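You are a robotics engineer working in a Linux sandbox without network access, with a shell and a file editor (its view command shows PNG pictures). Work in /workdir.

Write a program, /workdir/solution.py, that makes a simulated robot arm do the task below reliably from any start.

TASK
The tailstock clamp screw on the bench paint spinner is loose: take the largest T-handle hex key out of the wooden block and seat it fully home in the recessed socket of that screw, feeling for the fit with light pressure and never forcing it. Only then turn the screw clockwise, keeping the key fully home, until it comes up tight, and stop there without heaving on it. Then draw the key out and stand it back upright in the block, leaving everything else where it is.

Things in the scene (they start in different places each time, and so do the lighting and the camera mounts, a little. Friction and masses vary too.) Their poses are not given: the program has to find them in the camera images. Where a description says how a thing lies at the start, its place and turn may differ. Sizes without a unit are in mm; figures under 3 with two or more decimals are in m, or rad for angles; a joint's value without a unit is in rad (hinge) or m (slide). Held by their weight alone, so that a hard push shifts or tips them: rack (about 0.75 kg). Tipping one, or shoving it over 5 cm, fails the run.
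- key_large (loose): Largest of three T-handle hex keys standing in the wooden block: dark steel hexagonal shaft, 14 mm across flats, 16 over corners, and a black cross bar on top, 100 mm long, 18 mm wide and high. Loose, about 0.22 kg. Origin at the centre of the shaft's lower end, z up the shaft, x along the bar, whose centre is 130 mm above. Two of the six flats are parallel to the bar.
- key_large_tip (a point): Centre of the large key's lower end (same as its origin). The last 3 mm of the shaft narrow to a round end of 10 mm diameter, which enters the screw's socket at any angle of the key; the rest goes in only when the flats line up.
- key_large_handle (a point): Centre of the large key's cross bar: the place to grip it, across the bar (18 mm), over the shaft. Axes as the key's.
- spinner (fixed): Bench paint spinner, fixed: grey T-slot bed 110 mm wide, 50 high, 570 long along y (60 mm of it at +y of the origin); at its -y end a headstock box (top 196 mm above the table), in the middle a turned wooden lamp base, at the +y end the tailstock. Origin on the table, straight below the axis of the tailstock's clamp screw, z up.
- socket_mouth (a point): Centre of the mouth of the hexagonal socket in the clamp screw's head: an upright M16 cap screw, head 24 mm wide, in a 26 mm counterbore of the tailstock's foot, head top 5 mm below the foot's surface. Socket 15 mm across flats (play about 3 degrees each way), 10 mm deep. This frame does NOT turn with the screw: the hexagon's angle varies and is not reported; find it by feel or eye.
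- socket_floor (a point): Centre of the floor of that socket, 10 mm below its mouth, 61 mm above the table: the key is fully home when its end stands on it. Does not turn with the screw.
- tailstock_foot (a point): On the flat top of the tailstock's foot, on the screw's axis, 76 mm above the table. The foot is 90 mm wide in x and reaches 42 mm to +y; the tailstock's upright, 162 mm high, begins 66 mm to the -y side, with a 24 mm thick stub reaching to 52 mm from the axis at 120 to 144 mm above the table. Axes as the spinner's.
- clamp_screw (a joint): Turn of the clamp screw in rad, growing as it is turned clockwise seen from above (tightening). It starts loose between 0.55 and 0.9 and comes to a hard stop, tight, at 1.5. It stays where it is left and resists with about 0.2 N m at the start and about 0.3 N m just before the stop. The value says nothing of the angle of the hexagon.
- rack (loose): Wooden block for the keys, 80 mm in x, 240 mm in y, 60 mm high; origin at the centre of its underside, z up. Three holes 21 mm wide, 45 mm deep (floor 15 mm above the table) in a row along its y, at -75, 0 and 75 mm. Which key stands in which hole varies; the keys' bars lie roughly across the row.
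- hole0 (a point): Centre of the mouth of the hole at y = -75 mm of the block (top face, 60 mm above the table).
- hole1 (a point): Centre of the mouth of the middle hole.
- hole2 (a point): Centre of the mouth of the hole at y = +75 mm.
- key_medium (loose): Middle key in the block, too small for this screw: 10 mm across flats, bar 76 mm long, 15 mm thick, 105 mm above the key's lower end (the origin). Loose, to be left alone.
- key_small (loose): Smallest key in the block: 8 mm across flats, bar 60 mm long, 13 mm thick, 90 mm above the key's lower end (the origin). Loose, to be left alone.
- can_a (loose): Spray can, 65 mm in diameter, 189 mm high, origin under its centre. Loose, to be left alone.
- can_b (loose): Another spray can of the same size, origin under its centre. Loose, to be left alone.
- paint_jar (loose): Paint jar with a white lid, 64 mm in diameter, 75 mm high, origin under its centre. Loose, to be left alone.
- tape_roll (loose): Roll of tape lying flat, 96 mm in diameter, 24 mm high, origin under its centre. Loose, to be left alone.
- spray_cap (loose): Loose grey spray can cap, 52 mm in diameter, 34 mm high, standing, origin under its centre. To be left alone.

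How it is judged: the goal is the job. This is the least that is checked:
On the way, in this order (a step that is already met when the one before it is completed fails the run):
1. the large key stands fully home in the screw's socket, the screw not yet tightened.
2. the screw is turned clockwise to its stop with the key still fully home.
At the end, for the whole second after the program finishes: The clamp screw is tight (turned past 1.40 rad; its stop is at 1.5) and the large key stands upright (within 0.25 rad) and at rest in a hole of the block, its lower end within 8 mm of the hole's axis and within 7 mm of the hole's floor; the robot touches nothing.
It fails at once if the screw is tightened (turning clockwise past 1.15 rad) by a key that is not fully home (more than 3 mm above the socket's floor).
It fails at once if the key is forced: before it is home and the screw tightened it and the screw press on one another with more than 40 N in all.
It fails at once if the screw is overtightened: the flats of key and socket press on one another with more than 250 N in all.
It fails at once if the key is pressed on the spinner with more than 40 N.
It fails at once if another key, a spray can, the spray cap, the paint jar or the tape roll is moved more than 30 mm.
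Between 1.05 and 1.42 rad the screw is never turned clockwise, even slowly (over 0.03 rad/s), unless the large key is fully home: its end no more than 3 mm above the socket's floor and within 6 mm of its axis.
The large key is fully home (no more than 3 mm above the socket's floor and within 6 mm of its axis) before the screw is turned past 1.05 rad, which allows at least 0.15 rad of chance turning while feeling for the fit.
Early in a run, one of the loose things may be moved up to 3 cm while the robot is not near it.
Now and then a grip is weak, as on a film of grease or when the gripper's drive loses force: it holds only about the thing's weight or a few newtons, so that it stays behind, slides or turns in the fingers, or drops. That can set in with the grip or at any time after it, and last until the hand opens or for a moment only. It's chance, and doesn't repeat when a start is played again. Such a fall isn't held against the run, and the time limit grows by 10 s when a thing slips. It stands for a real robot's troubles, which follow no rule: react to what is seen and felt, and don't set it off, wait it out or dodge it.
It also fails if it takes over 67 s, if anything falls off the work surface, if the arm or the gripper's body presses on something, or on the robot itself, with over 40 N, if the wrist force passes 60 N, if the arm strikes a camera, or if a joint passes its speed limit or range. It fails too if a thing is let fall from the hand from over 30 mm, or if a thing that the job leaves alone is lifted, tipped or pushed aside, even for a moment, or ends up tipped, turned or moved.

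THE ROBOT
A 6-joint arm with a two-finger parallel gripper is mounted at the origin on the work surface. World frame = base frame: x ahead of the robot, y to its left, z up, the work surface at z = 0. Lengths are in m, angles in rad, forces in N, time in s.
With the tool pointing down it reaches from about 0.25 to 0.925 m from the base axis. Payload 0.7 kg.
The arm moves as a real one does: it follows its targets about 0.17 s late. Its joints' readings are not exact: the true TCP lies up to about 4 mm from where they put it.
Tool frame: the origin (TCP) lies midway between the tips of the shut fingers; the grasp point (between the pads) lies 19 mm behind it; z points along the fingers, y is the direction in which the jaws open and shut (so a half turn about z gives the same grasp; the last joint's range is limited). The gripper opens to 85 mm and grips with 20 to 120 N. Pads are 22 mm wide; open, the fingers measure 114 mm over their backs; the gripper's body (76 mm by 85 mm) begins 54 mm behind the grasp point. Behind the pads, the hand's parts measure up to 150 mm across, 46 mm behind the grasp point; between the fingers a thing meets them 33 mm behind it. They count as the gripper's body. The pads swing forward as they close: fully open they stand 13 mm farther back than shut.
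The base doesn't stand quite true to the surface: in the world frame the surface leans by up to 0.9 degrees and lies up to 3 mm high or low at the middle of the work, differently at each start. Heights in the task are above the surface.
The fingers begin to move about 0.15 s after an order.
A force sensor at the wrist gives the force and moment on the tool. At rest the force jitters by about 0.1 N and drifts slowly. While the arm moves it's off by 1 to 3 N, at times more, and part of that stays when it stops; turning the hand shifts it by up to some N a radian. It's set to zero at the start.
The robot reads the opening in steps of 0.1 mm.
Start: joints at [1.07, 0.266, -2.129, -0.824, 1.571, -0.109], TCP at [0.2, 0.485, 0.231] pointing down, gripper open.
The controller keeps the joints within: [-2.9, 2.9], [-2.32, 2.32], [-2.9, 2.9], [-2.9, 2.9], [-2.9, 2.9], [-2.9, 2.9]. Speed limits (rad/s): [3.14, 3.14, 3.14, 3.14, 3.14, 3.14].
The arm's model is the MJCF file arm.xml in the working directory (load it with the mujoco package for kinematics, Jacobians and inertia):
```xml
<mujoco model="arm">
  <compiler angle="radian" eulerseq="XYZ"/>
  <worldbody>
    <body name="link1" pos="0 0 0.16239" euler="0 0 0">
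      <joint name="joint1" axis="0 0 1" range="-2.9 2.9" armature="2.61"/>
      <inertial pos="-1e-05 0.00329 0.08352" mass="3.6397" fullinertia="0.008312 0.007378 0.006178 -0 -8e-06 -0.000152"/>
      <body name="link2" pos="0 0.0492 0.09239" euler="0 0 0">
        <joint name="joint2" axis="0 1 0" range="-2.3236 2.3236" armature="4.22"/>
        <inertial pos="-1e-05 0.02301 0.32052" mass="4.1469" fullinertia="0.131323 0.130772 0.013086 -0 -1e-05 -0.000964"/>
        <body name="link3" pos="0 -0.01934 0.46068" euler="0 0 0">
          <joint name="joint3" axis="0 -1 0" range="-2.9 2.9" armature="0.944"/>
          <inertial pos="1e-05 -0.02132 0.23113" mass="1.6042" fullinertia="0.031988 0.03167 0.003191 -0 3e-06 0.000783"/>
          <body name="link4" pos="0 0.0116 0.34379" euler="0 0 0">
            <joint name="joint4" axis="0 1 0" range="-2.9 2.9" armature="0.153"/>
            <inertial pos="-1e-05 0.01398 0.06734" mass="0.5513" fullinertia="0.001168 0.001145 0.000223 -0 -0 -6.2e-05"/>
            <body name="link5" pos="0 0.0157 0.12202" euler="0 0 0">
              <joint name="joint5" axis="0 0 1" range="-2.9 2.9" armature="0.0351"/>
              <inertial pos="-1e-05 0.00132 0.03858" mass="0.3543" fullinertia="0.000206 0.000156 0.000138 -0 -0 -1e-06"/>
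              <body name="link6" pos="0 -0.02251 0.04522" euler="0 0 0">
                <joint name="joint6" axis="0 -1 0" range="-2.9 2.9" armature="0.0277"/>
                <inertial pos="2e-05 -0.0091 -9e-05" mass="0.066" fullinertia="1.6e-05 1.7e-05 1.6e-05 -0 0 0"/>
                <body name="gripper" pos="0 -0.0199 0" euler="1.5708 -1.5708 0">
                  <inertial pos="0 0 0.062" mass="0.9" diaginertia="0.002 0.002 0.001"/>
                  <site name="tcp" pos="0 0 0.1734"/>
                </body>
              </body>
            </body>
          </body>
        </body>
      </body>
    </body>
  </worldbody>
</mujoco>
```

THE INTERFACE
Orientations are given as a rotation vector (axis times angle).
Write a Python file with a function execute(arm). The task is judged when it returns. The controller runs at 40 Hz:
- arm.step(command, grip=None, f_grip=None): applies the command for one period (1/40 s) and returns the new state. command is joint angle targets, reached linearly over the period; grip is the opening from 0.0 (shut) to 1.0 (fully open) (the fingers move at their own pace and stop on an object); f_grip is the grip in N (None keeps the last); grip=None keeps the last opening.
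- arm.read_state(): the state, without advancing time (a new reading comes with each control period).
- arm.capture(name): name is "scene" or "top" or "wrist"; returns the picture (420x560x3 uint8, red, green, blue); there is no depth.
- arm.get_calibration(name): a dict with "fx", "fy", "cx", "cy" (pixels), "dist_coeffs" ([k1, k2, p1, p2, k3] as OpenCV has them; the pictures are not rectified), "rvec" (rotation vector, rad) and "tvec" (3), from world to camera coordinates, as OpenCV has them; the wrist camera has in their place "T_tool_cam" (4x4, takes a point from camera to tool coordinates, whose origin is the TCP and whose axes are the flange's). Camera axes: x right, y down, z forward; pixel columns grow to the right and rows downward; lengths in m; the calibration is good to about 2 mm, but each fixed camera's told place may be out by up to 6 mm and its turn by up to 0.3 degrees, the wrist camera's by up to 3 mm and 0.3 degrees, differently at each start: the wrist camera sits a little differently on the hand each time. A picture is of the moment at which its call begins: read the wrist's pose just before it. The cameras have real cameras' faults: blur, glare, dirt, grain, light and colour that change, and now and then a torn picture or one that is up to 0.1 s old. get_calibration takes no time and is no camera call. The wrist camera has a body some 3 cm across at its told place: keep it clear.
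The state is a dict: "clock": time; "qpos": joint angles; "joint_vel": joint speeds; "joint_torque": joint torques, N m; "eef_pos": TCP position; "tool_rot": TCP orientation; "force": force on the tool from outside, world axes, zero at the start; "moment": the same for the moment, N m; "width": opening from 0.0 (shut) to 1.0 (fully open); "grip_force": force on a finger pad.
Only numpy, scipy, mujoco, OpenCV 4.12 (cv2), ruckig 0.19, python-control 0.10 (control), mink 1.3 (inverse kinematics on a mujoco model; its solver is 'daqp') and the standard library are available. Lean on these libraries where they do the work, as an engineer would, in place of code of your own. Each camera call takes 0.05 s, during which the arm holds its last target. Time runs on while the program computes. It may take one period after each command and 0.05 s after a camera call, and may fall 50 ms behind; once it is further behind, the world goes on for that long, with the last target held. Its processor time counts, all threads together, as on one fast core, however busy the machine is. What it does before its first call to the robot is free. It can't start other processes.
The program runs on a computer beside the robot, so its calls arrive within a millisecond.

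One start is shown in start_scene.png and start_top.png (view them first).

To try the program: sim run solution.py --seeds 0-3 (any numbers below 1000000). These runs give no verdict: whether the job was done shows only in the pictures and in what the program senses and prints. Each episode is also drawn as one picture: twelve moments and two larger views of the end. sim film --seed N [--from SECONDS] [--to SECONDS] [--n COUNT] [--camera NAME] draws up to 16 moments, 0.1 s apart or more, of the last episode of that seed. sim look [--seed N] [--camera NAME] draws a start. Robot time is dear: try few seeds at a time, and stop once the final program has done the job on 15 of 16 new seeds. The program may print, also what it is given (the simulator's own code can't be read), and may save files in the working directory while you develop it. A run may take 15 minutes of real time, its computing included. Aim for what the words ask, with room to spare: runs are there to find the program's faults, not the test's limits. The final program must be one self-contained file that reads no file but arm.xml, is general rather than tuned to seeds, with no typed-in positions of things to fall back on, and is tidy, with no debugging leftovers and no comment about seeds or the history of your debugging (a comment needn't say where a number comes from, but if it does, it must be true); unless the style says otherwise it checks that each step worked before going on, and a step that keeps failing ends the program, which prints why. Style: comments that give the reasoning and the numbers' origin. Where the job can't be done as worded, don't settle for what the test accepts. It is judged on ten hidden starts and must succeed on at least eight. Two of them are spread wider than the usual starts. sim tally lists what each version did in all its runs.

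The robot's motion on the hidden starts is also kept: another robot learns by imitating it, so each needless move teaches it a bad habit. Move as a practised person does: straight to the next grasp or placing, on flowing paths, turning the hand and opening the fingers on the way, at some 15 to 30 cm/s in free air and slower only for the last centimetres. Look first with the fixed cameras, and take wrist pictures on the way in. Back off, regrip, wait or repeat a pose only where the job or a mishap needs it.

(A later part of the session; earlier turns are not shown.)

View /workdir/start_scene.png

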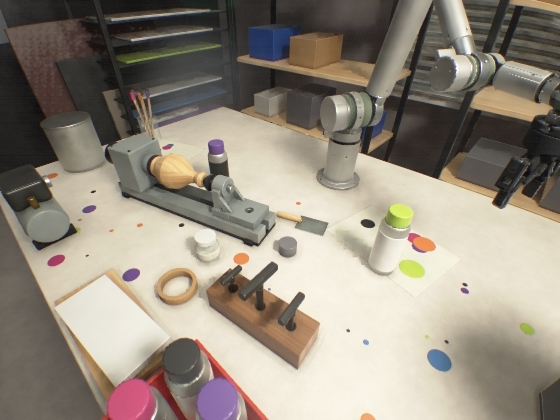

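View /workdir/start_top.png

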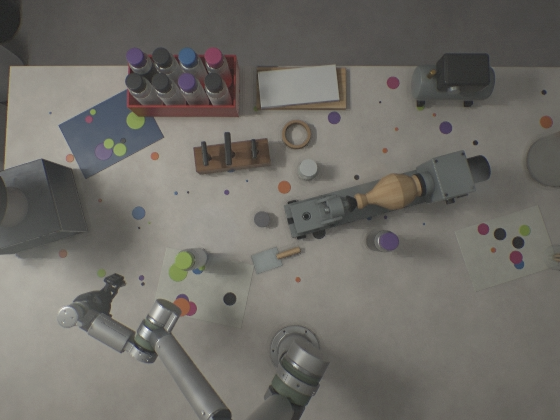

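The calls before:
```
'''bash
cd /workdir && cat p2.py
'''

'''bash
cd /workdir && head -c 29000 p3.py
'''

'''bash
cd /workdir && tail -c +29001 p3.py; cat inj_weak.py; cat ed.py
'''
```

```text

def fit_rack(view, rack, covers=()):
    """Sharpen the block's placing on the outline of its top. In the ratio of blue to red the
    wood is dark and the table is light, in shadow or not."""
    ratio = 250 * (view.image[..., 2] + 8) / (view.image[..., 0] + 8)
    tinted = View(cv2.merge([cv2.GaussianBlur(ratio, (0, 0), 0.8)] * 3), view.cal, view.T)
    block = grid([-0.04, 0.04], [-0.12, 0.12], [RACK_TOP])  # its sides mirror the table
    pose, quality = fit_outline(tinted, [block], upright([*rack[:2], 0], rack[2]),
                                [0.01, 0.01, 0.001, 0.1, 0, 0], (8, 4, 2), covers)
    return pose[[0, 1, 3]], quality


def fit_held_key(view, bar):
    """The key's pose in the hand, from a view in hand coordinates and the bar centre's
    last known place. Returns the pose, the fit's quality and how clearly the tip shows.

    The camera sits to one side, so a sliver of the shaft shows beside the bar. The pads
    leave the key free only to slide between them and to pitch; the pitch is first
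    found by scanning for the place where the sliver ends."""
    pitches = np.linspace(-0.2, 0.2, 81)
    inside = grid([0], [-0.004], [0.003, 0.012, 0.02])
    marks = np.r_[inside, inside - [0, 0.007, 0], grid([0.010, 0.013, 0.016], [-0.004], [0.003])]
    turns = Rotation.from_euler("y", pitches[:, None]).as_matrix()
    shade = sample(view.light, view.project((marks - BAR_HEIGHT * UP) @ turns.transpose(0, 2, 1) + bar))
    shaft, beside, beyond = shade.reshape(-1, 3, 3).transpose(1, 0, 2)
    clarity = np.minimum(beside.mean(1), beyond.min(1)) - shaft.max(1)
    pitch = pitches[clarity.argmax()] if clarity.max() > 0.1 else 0.0
    pose, quality = fit_outline(view, [BAR - BAR_HEIGHT * UP, SHAFT - BAR_HEIGHT * UP],
                                np.r_[bar * [1, 0, 1], 0, pitch, 0],
                                [0.004, 0.0003, 0.004, 0.004, 0.02, 0.01], (7, 3, 2), [SHUT_FINGERS])
    return pose_of(matrix(pose) @ matrix(upright(-BAR_HEIGHT * UP))), quality, clarity.max()


def bar_slide(before, after, hold):
    """How far the key has slid up between the fingers from one view in hand coordinates
    to the next; 0 unless that is clear. It matches the shading of the bar's near end,
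    which, unlike the silhouette, hardly depends on what lies behind it."""
    face = apply(matrix(hold), grid(np.linspace(0.036, 0.051, 25), np.linspace(-0.009, 0.009, 30),
                                    [BAR_HEIGHT + 0.007]))
    slides = np.arange(-18, 19) * 0.001

    def shading(view, lifts):
        detail = np.tanh((view.logs[1] - cv2.GaussianBlur(view.logs[1], (0, 0), 2)) / 0.05)
        return sample(detail, view.project(face + lifts[:, None, None] * UP))

    match = np.nan_to_num(np.corrcoef(shading(before, np.zeros(1)), shading(after, slides))[0, 1:])
    clear = match.max() > max(0.55, match[abs(slides) < 0.0015].max() + 0.12)
    return slides[match.argmax()] if clear else 0.0


def can_near(view, start, end):
    """Whether a spray can may stand within 6 cm of the line from start to end. The caps
    are bright green or purple; a large paint spot only costs a higher path."""
    red, yellow = view.tints
    vivid = np.float32((np.hypot(red, yellow) > 0.2) & (view.wood < 0.5) | (yellow - 3 * red > 0.4))
    level, places = view.plan(vivid, np.r_[(start[:2] + end[:2]) / 2, CAN_HEIGHT], 0.4, 0.004)
    caps = places[cv2.blur(level, (11, 11)) > 0.9][:, :2]
    return np.any(np.linalg.norm(caps[:, None] - np.linspace(start[:2], end[:2], 40), axis=2) < 0.06)


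def at_height(view, point, z):
    """The point at height z on the same sight line."""
    return view.eye + (point - view.eye) * (z - view.eye[2]) / (point[2] - view.eye[2])


class WristView(View):
    """A view from the moving hand; earlier is the camera's pose a MOMENT before."""

    def __init__(self, image, calibration, T, earlier, mount):
        super().__init__(image, calibration, T)
        self.earlier = View(self.image, calibration, earlier)
        self.in_hand = View(self.image, calibration, mount)
        self.hand = T @ np.linalg.inv(mount)

    def drift(self, point):
        """How far a sighted point must be shifted per second that the picture is old."""
        then = apply(self.earlier.T @ np.linalg.inv(self.T), point)
        return (at_height(self.earlier, then, point[2]) - point) / MOMENT


def triangulate(sights, height):
    """Where the sight lines (view, point, quality) meet, and how many of them agree on it.

    Motion blur makes a picture trail the pose by some 6 ms (fitted to trial runs).
    Left out, that spoils the height by millimetres, so it is a fourth unknown. Pictures
    taken at speed and poor fits count less; the capped loss drops old and torn ones."""
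    points = np.array([at_height(view, point, height) for view, point, _ in sights])
    rays = points - [view.eye for view, *_ in sights]
    drifts = np.array([view.drift(point) for view, point, _ in sights])
    sigma = 0.0002 + 0.0015 * np.linalg.norm(drifts, axis=1, keepdims=True)
    sigma += [[0.005 * (1 - quality)] for *_, quality in sights]

    def misses(p):
        seen = points[:, :2] + rays[:, :2] / rays[:, 2:] * (p[2] - height) + drifts[:, :2] * p[3]
        return (seen - p[:2]) / sigma

    def residuals(p):
        miss = misses(p)
        capped = miss / np.sqrt(1 + (miss ** 2).sum(1, keepdims=True) / 2.5 ** 2)
        return np.r_[capped.ravel(), (p[2] - height) / 0.0015, (p[3] - 0.006) / 0.003]

    best = min((least_squares(residuals, np.r_[p, 0.006], method="lm", x_scale=0.001, max_nfev=40)
                for p in points[-3:]), key=lambda fit: fit.cost).x
    return best[:3], np.sum(np.linalg.norm(misses(best), axis=1) < 3)


# ------------------------------------------------------------------- robot

class Failure(Exception):
    """The job cannot go on."""


class Mishap(Exception):
    """A step went wrong in a way that may be put right."""


class Robot:
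    """Moves the hand by strokes: jerk-limited displacements that add up. Starting one
    before the last has ended rounds the corner, or corrects the aim without a stop."""

    def __init__(self, arm):
        self.arm = arm
        model = mujoco.MjModel.from_xml_path("arm.xml")
        self.ik, self.fk = mink.Configuration(model), mink.Configuration(model)
        self.task = mink.FrameTask("tcp", "site", position_cost=1.0, orientation_cost=0.3)
        self.cals = {name: arm.get_calibration(name) for name in ("top", "scene", "wrist")}
        self.mount = TOOL_TO_HAND @ self.cals["wrist"]["T_tool_cam"]
        self.state = arm.read_state()
        self.ik.update(np.array(self.state["qpos"]))
        self.goal = pose_of(self.hand())    # where all the strokes end
        self.target = self.goal.copy()      # what is commanded now
        self.strokes = []
        self.time = 0.0
        self.opening, self.squeeze = FULL_OPENING, GRIP
        self.wrenches = []

    def hand(self):
        T = np.eye(4)
        T[:3, :3] = Rotation.from_rotvec(self.state["tool_rot"]).as_matrix()
        T[:3, 3] = self.state["eef_pos"]
        return T @ TOOL_TO_HAND

    def width(self):
        return self.state["width"] * FULL_OPENING

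    def axes(self):
        """The level directions outwards along the arm and across it."""
        c, s = np.cos(self.state["qpos"][0]), np.sin(self.state["qpos"][0])
        return np.array([c, s, 0]), np.array([-s, c, 0])

    def wrench(self, periods=1):
        return np.mean(self.wrenches[-periods:], 0)

    def move(self, goal, speed=0.28):
        """Start a stroke to the goal. A radian of turn counts as 0.2 m of travel."""
        change = goal - self.goal
        change[3:] = wrap(change[3:], 2 * np.pi)
        length = max(np.linalg.norm(change[:3]), 0.2 * np.linalg.norm(change[3:]), 1e-6)
        limits, profile = ruckig.InputParameter(1), ruckig.Trajectory(1)
        limits.target_position = [length]
        limits.max_velocity, limits.max_acceleration, limits.max_jerk = [speed], [0.6], [3.0]
        ruckig.Ruckig(1).calculate(limits, profile)
        self.strokes.append((self.time, profile, length, change))
        self.goal = self.goal + change

    def place(self, pose):
        """Command a pose directly, for moves made by feel."""
        self.goal, self.strokes = np.array(pose), []

    def halt(self):
        self.place(self.target)

    def remaining(self):
        return max([start + profile.duration - self.time for start, profile, *_ in self.strokes], default=0.0)

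    def step(self):
        # The strokes run on through a camera call (0.05 s), but not through a longer stall.
        self.time += PERIOD + min(self.arm.read_state()["clock"] - self.state["clock"], 0.05)
        self.strokes = [s for s in self.strokes if self.time < s[0] + s[1].duration]
        self.target = self.goal.copy()
        for start, profile, length, change in self.strokes:
            self.target -= change * (1 - profile.at_time(self.time - start)[0][0] / length)
        self.task.set_target(mink.SE3.from_matrix(matrix(self.target) @ TOOL_TO_HAND))
        before = self.ik.q
        for _ in range(2):
            self.ik.integrate_inplace(mink.solve_ik(self.ik, [self.task], 1.0, "daqp", damping=1e-7), 1.0)
        change = self.ik.q - before
        self.ik.update(before + change / max(1.0, abs(change).max() / (2.8 * PERIOD)))  # limit: 3.14 rad/s
        self.state = self.arm.step(self.ik.q, self.opening / FULL_OPENING, self.squeeze)
        self.wrenches.append(np.r_[self.state["force"], self.state["moment"]])

    def fixed_view(self, name):
        cal, T = self.cals[name], np.eye(4)
        T[:3, :3], T[:3, 3] = Rotation.from_rotvec(cal["rvec"]).as_matrix(), cal["tvec"]
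        return View(self.arm.capture(name), cal, np.linalg.inv(T))

    def wrist_view(self):
        state = self.arm.read_state()
        image = self.arm.capture("wrist")
        cameras = []
        for age in (0.0, MOMENT):
            self.fk.update(state["qpos"] - age * state["joint_vel"])
            tool = self.fk.get_transform_frame_to_world("tcp", "site").as_matrix()
            cameras.append(tool @ TOOL_TO_HAND @ self.mount)
        return WristView(image, self.cals["wrist"], *cameras, self.mount)

    def calibrate_mount(self):
        """Correct the wrist camera's place from where it sees the fully open pads."""
        # The pads' thickness and the links that hide them are read off wrist pictures.
        pads = [grid([-0.011, 0.011], [side * 0.0425, side * 0.05], [0.013, 0.05]) for side in (-1, 1)]
        links = [grid([-0.03, 0.016], [side * 0.035, side * 0.07], [0.049, 0.08]) for side in (-1, 1)]
        links.append(grid([-0.011, 0.013], [0.0495, 0.06], [0.013, 0.05]))
        for _ in range(3):
            # Several starts, as the fit can catch on the line between a pad's side and its face.
            view = self.wrist_view().in_hand
            fits = [fit_outline(view, pads, upright(start), [0.003] * 3 + [0] * 3, (5, 3, 1.5), links)
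                    for start in ring(0.002, 0, 4)]
            pose, quality = max(fits, key=lambda fit: fit[1] - 30 * np.linalg.norm(fit[0]))
            if quality > 0.6 and abs(pose).max() < 0.005:
                self.mount = np.linalg.inv(matrix(pose)) @ self.mount
                return
        print("The pads do not show clearly: keeping the wrist camera's told place.")
```

```text
# --------------------------------------------------------------------- job

class Job:
    def __init__(self, arm):
        self.robot = Robot(arm)
        self.rack = None        # the block's placing (x, y, yaw)
        self.slot = None        # which of its holes is the large key's
        self.rest = None        # the key's pose when upright in the middle of that hole
        self.bore = None        # centre of the counterbore, on the foot's top
        self.key = None         # the key's pose when last seen standing free
        self.cruise = CARRY_HEIGHT
        self.hold = IDEAL_HOLD  # the key's pose in the hand
        self.holds = []         # its measurements with the tip in plain sight
        self.held_view = None   # a picture of the key at that pose
        self.aim = None         # the key's commanded pose while moving by feel
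        self.swing = 0.0        # how far its tip is swung across the arm from there
        self.tare = np.zeros(6)  # the wrench with the key hanging free
        self.turned = 0.0       # how far the screw has been tightened
        self.holding = self.at_screw = self.tight = False

    # ---- moving the key

    def hand_for(self, key):
        return pose_of(matrix(key) @ np.linalg.inv(matrix(self.hold)))

    def key_now(self):
        return pose_of(self.robot.hand() @ matrix(self.hold))

    def key_target(self):
        return pose_of(matrix(self.robot.target) @ matrix(self.hold))

    def gap_to(self, point):
        return np.linalg.norm(self.key_now()[:2] - point[:2])

    def depth(self):
        return self.bore[2] - self.key_now()[2]

    def move_key(self, key, above=0.0, speed=0.28):
        self.robot.move(self.hand_for(key + upright(above * UP)), speed)

    def step(self):
        self.robot.step()
        if self.holding and self.robot.width() < 0.008:
            self.holding, self.at_screw = False, self.gap_to(self.bore) < 0.03
            self.robot.halt()
            if not self.at_screw and self.gap_to(self.rest) > 0.05:
                raise Failure("the key slipped out on the way and fell; a lying key cannot be taken up")
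            raise Mishap("the key slipped out of the fingers")
        if self.holding and self.grip_is_weak():
            self.holds = []

    def wait(self, seconds):
        for _ in range(round(seconds / PERIOD)):
            self.step()

    def finish(self, early=0.0):
        while self.robot.remaining() > early:
            self.step()

    def finish_unless_blocked(self, early=0.0):
        """Finish a move downwards; stop and return False if something is in the way.
        5 N stands clear of the sensor's 1 to 3 N of error in motion."""
        free = self.robot.wrench(8)[2]
        while self.robot.remaining() > early:
            self.step()
            if self.robot.wrench(2)[2] - free > 5:
                self.robot.place(pose_of(self.robot.hand()))
                self.step()
                return False
        return True

    # ---- looking

    def survey(self):
        """Find the screw, the block and the large key with the fixed cameras."""
        self.robot.calibrate_mount()
        for _ in range(4):
            views = top, scene = [self.robot.fixed_view(name) for name in ("top", "scene")]
            spinner, spinner_score = find_spinner(top, scene)
            if spinner_score < 1.1:  # right finds scored 1.3 (in glare) to 2.2 in trials
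                spinner, spinner_score = find_spinner(scene, top)
            rack, rack_score = find_rack(views, spinner)
            if spinner_score >= 1.1 and rack_score > 0.3:
                self.rack, _ = fit_rack(top, rack)
                floor = RACK_TOP - HOLE_DEPTH
                bar, _ = find_bar(top, holes_of(self.rack), self.rack[2], floor + BAR_HEIGHT)
                self.key = upright([*bar[:2], floor], wrap(bar[2], np.pi))
                self.bore = np.r_[spinner[:2], FOOT_TOP]
                if can_near(top, self.key, self.bore):
                    self.cruise = CAN_HEIGHT + 0.025
                dbg('survey', spinner_score, rack_score, self.rack, bar, self.bore, self.cruise)
                return
        raise Failure("the fixed cameras do not show the spinner and the block")

    def key_covers(self, view):
        return [apply(view.hand @ matrix(self.hold), solid) for solid in (BAR, SHAFT) if self.holding]

    def sight_rack(self, view):
        """Find the block afresh, as it may have been moved by 3 cm since it was last seen."""
        covers = [apply(view.hand, SHUT_FINGERS), *self.key_covers(view)]
        steps = np.arange(-3, 4) * 0.012
        found, _ = match_rack([view], self.rack[:2] + grid(steps, steps, [0])[:, :2],
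                              self.rack[2] + np.array([-0.15, 0, 0.15]))
        rack, quality = max((fit_rack(view, guess, covers) for guess in (self.rack, found)),
                            key=lambda fit: fit[1])
        dbg('rack', rack * 1e3, quality)
        return rack if quality > 0.5 else None

    def sight_key(self):
        """One wrist picture of the standing key: the upright pose that fits its bar, or None."""
        view = self.robot.wrist_view()
        if self.at_screw:
            stands, floor = [self.bore], self.bore[2] - FLOOR_DEPTH
        else:
            if (rack := self.sight_rack(view)) is not None:
                self.rack = rack
            stands, floor = holes_of(self.rack), RACK_TOP - HOLE_DEPTH
            if self.slot is not None:
                stands = [stands[self.slot]]
        covers = [apply(view.hand, finger) for finger in OPEN_FINGERS]
        bar, score = find_bar(view, stands, self.key[3], floor + BAR_HEIGHT, covers)
        guesses = upright([*bar[:2], floor], bar[2]), upright([*self.key[:2], floor], self.key[3])
        key, quality = max((fit_outline(view, [BAR], guess, [0.01, 0.01, 0.005, 0.2, 0, 0], covers=covers)
                            for guess in guesses), key=lambda fit: fit[1] - 10 * abs(fit[0][2] - floor))
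        dbg('sight', key[:4] * 1e3, quality, score)
        return key if quality > 0.55 and abs(key[2] - floor) < 0.015 else None

    def watch_hold(self):
        """Take a wrist picture and bring the key's pose in the hand up to date.
        Returns the view, and whether the key has slid."""
        view = self.robot.wrist_view()
        slide = bar_slide(self.held_view, view.in_hand, self.hold) if self.held_view else 0.0
        if slide:
            dbg('SLIDE', slide * 1e3)
            self.hold, self.holds = self.hold + upright(slide * UP), []
        if slide or not self.held_view:
            self.held_view = view.in_hand
        # The silhouette is only to be trusted against the table: the shiny key blends
        # with the block and the spinner, and a hole behind the tip looks like more shaft.
        if self.gap_to(self.bore) > 0.06 and min(map(self.gap_to, holes_of(self.rack))) > 0.06:
            hold, quality, clarity = fit_held_key(view.in_hand, (self.hold[2] + BAR_HEIGHT) * UP)
            dbg('hold', hold * 1e3, quality, clarity)
            if quality > 0.8 and clarity > 0.12:
                # The socket's play takes up 0.03 rad of tilt. Leaving that much uncorrected
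                # keeps the hand plumb, so that turning the screw needs only the last joint.
                hold[3:] -= np.clip(hold[3:], -0.03, 0.03)
                self.holds = [*self.holds[-6:], (quality, hold)]
                if len(self.holds) > 2 or np.linalg.norm((hold - self.hold)[:3]) < 0.006:
                    best = sorted(self.holds, key=lambda fit: -fit[0])[:3]
                    self.hold = np.median([pose for _, pose in best], 0) if len(best) == 3 else hold
                    self.held_view = view.in_hand
        return view, bool(slide)

    # ---- taking the key

    def take_key(self):
        """Grip the key where it stands, in the block or (after a slip) in the socket."""
        robot = self.robot
        robot.opening, self.hold = PASSING_OPENING, IDEAL_HOLD
        if self.at_screw:
            self.key = upright(self.bore - FLOOR_DEPTH * UP, self.key_now()[3])
        hover = 0.1 if self.slot is None else 0.06  # on the way from the start, clear the cans
        self.move_key(self.key, hover)
        self.wait(0.4)
        self.finish(0.6)
        seen, lined_up = [], 0
        for _ in range(24):
            if (key := self.sight_key()) is not None:
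                seen.append(key)
                self.key = np.median(seen[-5:], 0) if len(seen) > 2 else key
                # Come down beside the bar only once the fingers are lined up with it.
                near = self.gap_to(self.key) < 0.025 and abs(self.key_now()[3] - self.key[3]) < 0.15
                lined_up = lined_up + 1 if near else 0
                self.move_key(self.key, 0.045 if lined_up else hover)
                if lined_up == 4:
                    break
            self.wait(0.1)
        else:
            raise Failure("the large key is not to be seen standing in the block or the socket")
        self.key[2] = np.median(seen[-7:], 0)[2]
        if self.slot is None:
            self.slot = np.linalg.norm(holes_of(self.rack)[:, :2] - self.key[:2], axis=1).argmin()
            self.rest = self.key.copy()
        self.move_key(self.leaning(self.key), speed=0.08)
        if not self.finish_unless_blocked():
            raise Mishap("a finger met something on the way down")
        self.grip()

    def leaning(self, key):
        """The key's pose allowing for a lean: a bar farther off the hole's axis than
        play and measuring error explain (7 mm) belongs to a key that has tipped."""
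        if self.at_screw:
            pivot = np.r_[self.bore[:2], key[2] + (FLOOR_DEPTH - MOUTH_DEPTH) / 2]
        else:
            pivot = np.r_[holes_of(self.rack)[self.slot, :2], key[2] + HOLE_DEPTH / 2]
        x, y, z = BAR_HEIGHT * UP - apply(np.linalg.inv(matrix(key)), pivot)
        dbg('off', x * 1e3, y * 1e3, key[2] * 1e3)
        if np.hypot(x, y) < 0.007:
            return key
        at_bar = np.r_[key[:3] + BAR_HEIGHT * UP, key[3], np.clip([x / z, -y / z], -0.15, 0.15)]
        return pose_of(matrix(at_bar) @ matrix(upright(-BAR_HEIGHT * UP)))

    def grip(self):
        """Close on the bar; if the fingers do not come up to force, open and try again."""
        robot = self.robot
        for _ in range(3):
            robot.opening = 0.0
            for _ in range(28):
                self.step()
                if robot.state["grip_force"] > 0.8 * GRIP and 0.014 < robot.width() < 0.021:
                    self.holding, self.holds = True, []
                    self.aim, self.swing = self.key_target(), 0.0
                    return
            if robot.width() < 0.014:
                break
            self.release(0.034)
        raise Mishap("the fingers did not get a firm hold of the bar")

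    def release(self, opening=PASSING_OPENING):
        self.holding, self.robot.opening = False, opening
        for _ in range(40):
            self.step()
            if self.robot.width() > opening - 0.003:
                return
        raise Failure("the fingers do not open")

    def grip_is_weak(self):
        return self.robot.state["grip_force"] < 0.5 * GRIP or self.robot.width() > 0.021

    def regrip(self, key=None):
        """Take a fresh hold of a key whose tip is supported. If it is down in a hole, at
        the given pose, the hand moves back to mid-bar height meanwhile. Anywhere else it
        would topple within half a second, so the fingers only flick open and shut."""
        print("The key is loose in the fingers: gripping it again.")
        if key is None:
            self.robot.opening = 0.028
            self.wait(0.1)
            self.robot.opening = 0.0
            self.wait(0.15)  # the fingers' delay
        else:
            self.release(0.03)
            self.hold = np.r_[self.hold[:2], IDEAL_HOLD[2], self.hold[3:]]
            self.held_view = None
            self.move_key(key)
            self.finish()
        self.grip()
        self.watch_hold()
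        self.aim, self.swing = self.key_target(), 0.0

    def draw_out(self):
        """Lift the key straight up; returns while it is still rising, so that the next
        move blends in. If it comes loose, it is set down and gripped again."""
        start = self.key_now() * [1, 1, 1, 1, 0, 0]
        # With its tip below this height the key stands by itself.
        safe = self.bore[2] - HOME_DEPTH if self.at_screw else self.rest[2] + HOLE_DEPTH / 2
        self.held_view = None
        self.watch_hold()
        for _ in range(3):
            # Gently at first: the joints stick as they reverse, which pulls the hand sideways.
            self.move_key(start, 0.02, speed=0.05)
            self.finish(0.3)
            self.move_key(start, self.cruise - start[2], speed=0.18)
            while not (self.grip_is_weak() or self.watch_hold()[1]):
                self.wait(0.15)
                if self.key_target()[2] > self.cruise - 0.06:
                    return
            self.robot.place(pose_of(self.robot.hand()))
            self.move_key(start, speed=0.03)
            self.finish_unless_blocked()
            self.wait(0.2)
            self.watch_hold()
            self.regrip(start if self.key_now()[2] < safe else None)
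        raise Failure("the key keeps sliding in the fingers")

    # ---- seating it

    def bring_to_screw(self):
        """Carry the key over, sighting the screw on the way, to just above the counterbore."""
        robot = self.robot
        self.draw_out()
        way = (self.bore - self.key[:3]) * [1, 1, 0]
        way /= np.linalg.norm(way)
        # The bar hides what lies under it and on the side away from the camera. So travel
        # with the camera's side leading, and take the last 35 mm slowly, for sharp pictures.
        leading = np.arctan2(way[1], way[0]) + np.pi / 2
        yaw = leading + np.clip(wrap(self.key[3] - leading, 2 * np.pi), -0.3, 0.3)
        guess = np.r_[self.bore[:2], self.rest[2] + HOLE_DEPTH - RACK_TOP + FOOT_TOP]
        short = upright(guess - 0.035 * way, yaw)
        sights = []

        def look():
            view, _ = self.watch_hold()
            if self.gap_to(guess) < 0.28:
                point, quality = find_opening(view, guess, BORE_RADIUS, 0.022, self.key_covers(view))
                dbg('open', point * 1e3, quality, (self.key_now()[:3] - point) * 1e3)
                if quality > 0.65:
                    sights.append((view, point, quality))
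                    if len(sights) > 2:
                        guess[:2] = np.median([point for _, point, _ in sights], 0)[:2]
            self.wait(0.1)

        self.move_key(short, self.cruise - short[2])
        glide = 0.15 if self.cruise == CARRY_HEIGHT else 0.08
        while self.gap_to(short) > min(glide, *map(self.gap_to, holes_of(self.rack))):
            look()
        self.move_key(short, 0.022, speed=0.1)
        while robot.remaining() > 0.4:
            look()
        self.move_key(short + upright(0.02 * way), 0.016, speed=0.03)
        for count in range(1, 13):
            look()
            sharp = [view for view, point, _ in sights if np.linalg.norm(view.drift(point)) < 0.07]
            if count >= 3 and len(sharp) >= 3:
                seen, agreeing = triangulate(sights, guess[2])
                if agreeing >= 3:
                    break
        else:
            raise Mishap("the wrist camera does not show the screw clearly")
        # By touch the foot lay about 1 mm lower than by eye, on average over trial runs.
        self.bore = at_height(sights[-1][0], seen, seen[2] - 0.001)
        # The key's corners lie along its bar, so the bar should point at a corner of the socket.
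        phase = sum(hexagon_phase(view, at_height(view, point, self.bore[2]) - MOUTH_DEPTH * UP)
                    for view, point, _ in sights[-4:])
        yaw += wrap(np.angle(phase) / 6 - yaw, np.pi / 3)
        dbg('tri', self.bore * 1e3, guess[2] * 1e3, agreeing, len(sights), 'hex', abs(phase), 'hold', self.hold * 1e3, len(self.holds))
        self.at_screw = True
        # Aim a hair inwards: a tip that lands on the head skids outwards under pressure.
        entry = upright(self.bore - 0.0004 * robot.axes()[0], yaw)
        self.move_key(entry, 0.008, speed=0.2)
        self.finish(0.25)
        self.held_view = self.watch_hold()[0].in_hand  # in the light it will be pressed in
        self.enter(entry)

    def enter(self, key):
        """Ease down to a pose just short of contact, and go over to moving by feel."""
        self.move_key(key, speed=0.02)
        self.finish_unless_blocked(0.1)
        self.tare = np.median(self.robot.wrenches[-20:], 0)
        self.aim, self.swing = np.r_[key[:2], self.key_target()[2], key[3:]], 0.0

    def feel(self, turn=0.0, press=PRESS):
        """One period of pressing lightly, turning at the given rate and yielding sideways.
        Returns the wrench on the key."""
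        wrench = self.robot.wrench(2) - self.tare
        outwards, across = self.robot.axes()
        # The moments, over the lever from wrist to tip, give the side force more finely
        # than the force readings do.
        side = np.cross(UP, wrench[3:]) / (FLANGE - self.hold[2])

        def give(force, slack, rate):
            return np.clip(rate * (force - np.clip(force, -slack, slack)), -0.005, 0.005) * PERIOD

        # The big joints stick for some mm on reversing, so chasing small forces with them
        # only makes larger ones. Across the arm the light joint 5 can yield alone. Along it,
        # pressing makes a side force of its own: a quarter of the pressure in trials.
        self.swing += give(side @ across, 0.6, 0.002)
        self.aim[:3] += outwards * give(side @ outwards + 0.25 * wrench[2],
                                        1.5 if self.depth() < HOME_DEPTH else 6.0, 0.001)
        # At 8 mm/s the arm's lag leaves 1.4 mm of travel at contact, which makes about 9 N.
        self.aim[2] += give(wrench[2], 3 * PRESS, 0.001) - 0.008 * np.clip(1 - wrench[2] / press, 0, 1) * PERIOD
        self.aim[3] += turn * PERIOD
        hand = matrix(self.hand_for(self.aim))
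        tilt = Rotation.from_rotvec(outwards * self.swing / (WRIST - self.hold[2])).as_matrix()
        hand[:3, :3], hand[:3, 3] = tilt @ hand[:3, :3], hand[:3, 3] + WRIST * (UP - tilt @ UP)
        self.robot.place(pose_of(hand))
        self.step()
        return self.robot.wrench() - self.tare

    def sink(self):
        """Press lightly until the key has come to rest; returns its depth. A key that
        slides up between the fingers seems to sink too, so its place there is watched."""
        depths, watched, loose = [], self.depth(), False
        for _ in range(320):
            pressed = self.feel()[2] > 0.7 * PRESS
            depths.append(self.depth())
            at_rest = pressed and len(depths) > 6 and abs(depths[-1] - depths[-7]) < 0.00015
            supported = self.robot.wrench(8)[2] - self.tare[2] > 1.2  # half the key's weight
            loose |= self.grip_is_weak()
            if supported and depths[-1] > watched + 0.001:
                if self.watch_hold()[1]:
                    loose, self.aim[2] = True, self.key_target()[2]
                watched = self.depth()
            if at_rest and not loose:
                return self.depth()
            # A bar that has slid down is first pushed back to the middle of the pads.
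            if loose and supported and (at_rest or self.hold[2] > IDEAL_HOLD[2]):
                self.regrip(self.key_now() if self.depth() > HOME_DEPTH else None)
                depths, watched, loose = [], self.depth(), False
            if self.depth() > FLOOR_DEPTH + 0.014:
                break
        raise Mishap("the key does not come to rest under light pressure")

    def twist(self, angle):
        """Turn gently under light pressure, until the key drops or the flats catch.
        Returns whether they caught; the turn is far too weak to move the screw."""
        start, depth, sense = self.key_now()[3], self.depth(), np.sign(angle)
        for _ in range(round(abs(angle) / 0.25 / PERIOD) + 20):
            caught = -sense * self.feel(0.25 * sense)[5] > BITE
            if caught or self.depth() > depth + 0.002 or sense * (self.key_now()[3] - start) > abs(angle):
                break
        dbg('twist', angle, self.key_now()[3] - start, caught, self.depth() * 1e3)
        return caught

    def untwist(self):
        """Take back the turn still owed by the arm's lag and, if the flats are touching,
        half the play."""
        torque = self.robot.wrench(2)[5] - self.tare[5]
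        self.aim[3] = self.key_now()[3] + 0.05 * np.sign(torque) * (abs(torque) > BITE / 2)

    def try_fit(self, turns, depth):
        """From rest at the given depth, twist by each of the turns until the key is home.
        That takes flats that catch clockwise on a key that has sunk as far as it will with
        no torque on it, either to the floor's depth or, should the cameras have misjudged
        that, so far that the flats caught the other way too."""
        turns, caught_loosening = list(turns), False
        for _ in range(len(turns) + 4):
            dbg('sunk', (self.key_now()[:3] - self.bore) * 1e3, np.degrees(self.key_now()[3]))
            if depth > HOME_DEPTH or caught_loosening:
                if self.twist(-0.3) and abs(self.depth() - depth) < 0.001:
                    self.bore[2] += FLOOR_DEPTH - depth  # now known by touch
                    return True
                self.untwist()
            if self.depth() < depth + 0.001:
                if not turns:
                    break
                angle, start = turns.pop(0), self.key_now()[3]
                caught = self.twist(angle)
                self.untwist()
                caught_loosening = caught and angle > 0
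                if caught and angle < 0:
                    turns.insert(0, 0.25)
                elif self.depth() > depth + 0.0015:  # it dropped, perhaps only into the mouth
                    turns[:0] = [angle - (self.key_now()[3] - start), 0.25]
            depth = self.sink()
        return False

    def hop(self, spot):
        """Lift the tip off the screw's head and bring it down towards another spot."""
        self.move_key(self.key_target(), 0.008, speed=0.04)
        self.finish(0.1)
        self.move_key(spot, 0.007, speed=0.1)
        self.finish()
        self.enter(spot + upright(0.003 * UP))

    def rub(self, head):
        """Rub the tip to and fro on the screw's head until it dips into the mouth. As the
        pressure grows the arm bends and the tip creeps about 2 mm outwards, so the strokes
        cover a patch. Returns whether it dipped, and the head's depth as far as it is known."""
        for _ in range(120):
            if self.feel(press=1.5)[2] > 1.0 or self.depth() > head + 0.0015:
                break
        head = min(head, self.depth())
        for phase in np.linspace(0, 1, 110):
            if self.depth() > head + 0.0015:
                self.swing = (self.key_now() - self.aim)[:3] @ self.robot.axes()[1]
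                return True, head
            self.swing = 0.004 * np.sin(4 * np.pi * phase)
            self.feel(press=2 + 1.2 * PRESS * phase)
        return False, head

    def seat(self):
        """Usually the key slides straight home. In trials the tip snagged on the head
        when about 1 mm off; then rub for the mouth, and twist there to find the flats:
        a little each way, then through a whole sixth of a turn, the loosening way."""
        yaw, head = self.aim[3], self.sink()
        if head > MOUTH_DEPTH + 0.0035 and self.try_fit((0.15, -0.3), head):
            return
        for shift in (None, -0.002, -0.0045, 0.001):
            if shift:
                self.hop(upright(self.bore + shift * self.robot.axes()[0] - head * UP, yaw))
            dipped, head = self.rub(head)
            dbg('rub', dipped, head * 1e3, (self.key_now()[:3] - self.bore) * 1e3)
            if dipped and self.try_fit((0.15, -0.3, 1.15), self.sink()):
                return
        raise Mishap("the key does not go home in the socket")

    # ---- turning the screw

    def tighten(self):
        """Turn clockwise, pressing the key home, until the torque climbs at the stop."""
        home, torques = self.depth(), []
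        while self.turned < 1.5:  # at most 0.95 rad are needed
            before = self.key_now()[3]
            # The stop is at least 0.6 rad away. Meeting it at 0.2 rad/s overshoots by under 0.1 N m.
            torques.append(self.feel(-np.interp(self.turned, [0.35, 0.48], [0.5, 0.2]))[5])
            self.turned += before - self.key_now()[3]
            if self.grip_is_weak() or abs(self.depth() - home) > 0.0012:
                self.untwist()
                if self.grip_is_weak() | self.watch_hold()[1]:
                    self.regrip(self.key_now())
                return
            # A stiff screw raises the bar a little, so that running friction is not taken for the stop.
            if torques[-1] > np.clip(np.median(torques[-24:]) + 0.13, TIGHT, TIGHT + 0.15):
                dbg('tight', self.turned, np.median(torques[-24:]), (self.key_now()[:3] - self.bore) * 1e3)
                self.unwind()
                if self.turned < 0.35:
                    raise Mishap("the screw binds long before its stop")
                self.tight = True
                return
        self.unwind()
        raise Mishap("the screw does not come up tight")

    def unwind(self):
        """Take the torque off: 0.08 rad undoes the wind-up and about half the play."""
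        self.aim[3] = self.key_now()[3] + 0.08
        for _ in range(8):
            self.feel()

    # ---- putting it back

    def put_back(self):
        robot = self.robot
        self.holds = []  # the work may have shifted the key
        self.draw_out()
        self.at_screw = False
        origin = self.rest[:2].copy()
        self.move_key(self.rest, self.cruise - self.rest[2])
        racks, mouths, lined_up = [], [], 0
        for _ in range(40):
            view, _ = self.watch_hold()
            gap = self.gap_to(self.rest)
            if gap < 0.16 and len(racks) < 3 and (rack := self.sight_rack(view)) is not None:
                racks.append(rack)
                self.rack = np.median(racks, 0)
            # The block's outline tells which hole it is; the hole's own rim places it better.
            # Between 12 and 60 mm short of it, the bar is in the way.
            mouth = np.r_[holes_of(self.rack)[self.slot, :2], self.rest[2] + HOLE_DEPTH]
            if racks and not 0.012 < gap < 0.06:
                point, quality = find_opening(view, mouth, HOLE_RADIUS, 0.008, self.key_covers(view))
                dbg('open', point * 1e3, quality, (point - mouth) * 1e3)
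                if quality > 0.8:
                    mouths.append(point)
            if len(racks) == 3:
                # If the block has stayed put, where the key came from is as good a guide.
                seen = np.median([mouth, *mouths[-4:]], 0)[:2]
                self.rest[:2] = (seen + origin) / 2 if np.linalg.norm(seen - origin) < 0.007 else seen
                lined_up += self.gap_to(self.rest) < 0.025
                self.move_key(self.rest, HOLE_DEPTH + 0.012 if lined_up else self.cruise - self.rest[2], 0.15)
            if lined_up == 5:
                break
            self.wait(0.1)
        else:
            raise Mishap("the wrist camera does not show the block")
        self.move_key(self.rest, 0.004, speed=0.05)
        self.tare = robot.wrench(8)
        self.finish_unless_blocked(0.1)
        self.aim, self.swing = self.key_target(), 0.0
        # Let go once the hole's floor takes the key's weight (2.2 N).
        for _ in range(80):
            if self.feel()[2] > 2.5 or self.key_now()[2] < self.rest[2] - 0.009:
                break
        dbg('down', (self.key_now()[:3] - self.rest[:3]) * 1e3, (self.rest - self.key)[:2] * 1e3, self.hold * 1e3)
        if self.key_now()[2] > self.rest[2] + 0.015:
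            raise Mishap("the key did not go into its hole")
        self.release()
        self.key = self.rest.copy()

    def check_standing(self):
        """Lift the hand clear, looking on the way that the key stands down in its hole."""
        self.hold = IDEAL_HOLD
        self.robot.opening = PASSING_OPENING
        self.move_key(self.rest, 0.07, speed=0.2)
        self.finish()
        for _ in range(4):
            self.wait(0.1)
            key = self.sight_key()
            if key is not None and abs(key[2] - self.rest[2]) < 0.01:
                dbg('stands', (key - self.rest)[:3] * 1e3)
                return
        raise Failure("the screw is tight, but the key is not seen standing in its hole")

    def run(self):
        """Do whatever is still to be done. After a mishap with the key in the hand, it
        first goes back to the block, from
```

```text
where the job can begin again or be left."""
        self.survey()
        for _ in range(4):
            try:
                if self.holding:
                    self.put_back()
                if self.at_screw or not self.tight:
                    self.take_key()
                    if not self.at_screw:
                        self.bring_to_screw()
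                    for _ in range(3):
                        if not self.tight:
                            self.seat()
                            self.tighten()
                    if not self.tight:
                        raise Mishap("the grip keeps giving way")
                    self.put_back()
                self.check_standing()
                return
            except Mishap as mishap:
                print("Mishap:", mishap)
        raise Failure("too many mishaps")


def execute(arm):
    try:
        Job(arm).run()
        print("Done: the screw is tight and the key stands in the block.")
    except Failure as failure:
        print("Stopped:", failure)

_ARM={'on':False,'todo':['lift','press','turn','draw']}
_st=Robot.step
def _step(s):
    if s.opening>.02: _ARM['on']=False
    o=s.opening
    if _ARM['on']: s.opening=_ARM['w']; _ARM['w']+=np.clip((s.state['grip_force']-2)*4e-6,-1e-5,1e-5)
    _st(s); s.opening=o
Robot.step=_step
def _hook(name,tag,cond=lambda s:True):
    f=getattr(Job,name)
    def g(s,*a):
        if tag in _ARM['todo'] and cond(s): _ARM['todo'].remove(tag); _ARM.update(on=True,w=.0179); dbg('INJECT '+tag)
        return f(s,*a)
    setattr(Job,name,g)
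_hook('draw_out','lift'); _hook('seat','press'); _hook('feel','turn',lambda s:s.turned>.3); _hook('put_back','draw')
class F:
    def __init__(s,n): s.n=n; s.s=open(n).read()
    def r(s,a,b): assert a in s.s,a; s.s=s.s.replace(a,b); s.w()
    def cut(s,a,b,t): i=s.s.index(a); j=s.s.index(b,i); s.s=s.s[:i]+t+s.s[j:]; s.w()
    def w(s): open(s.n,'w').write(s.s)
```

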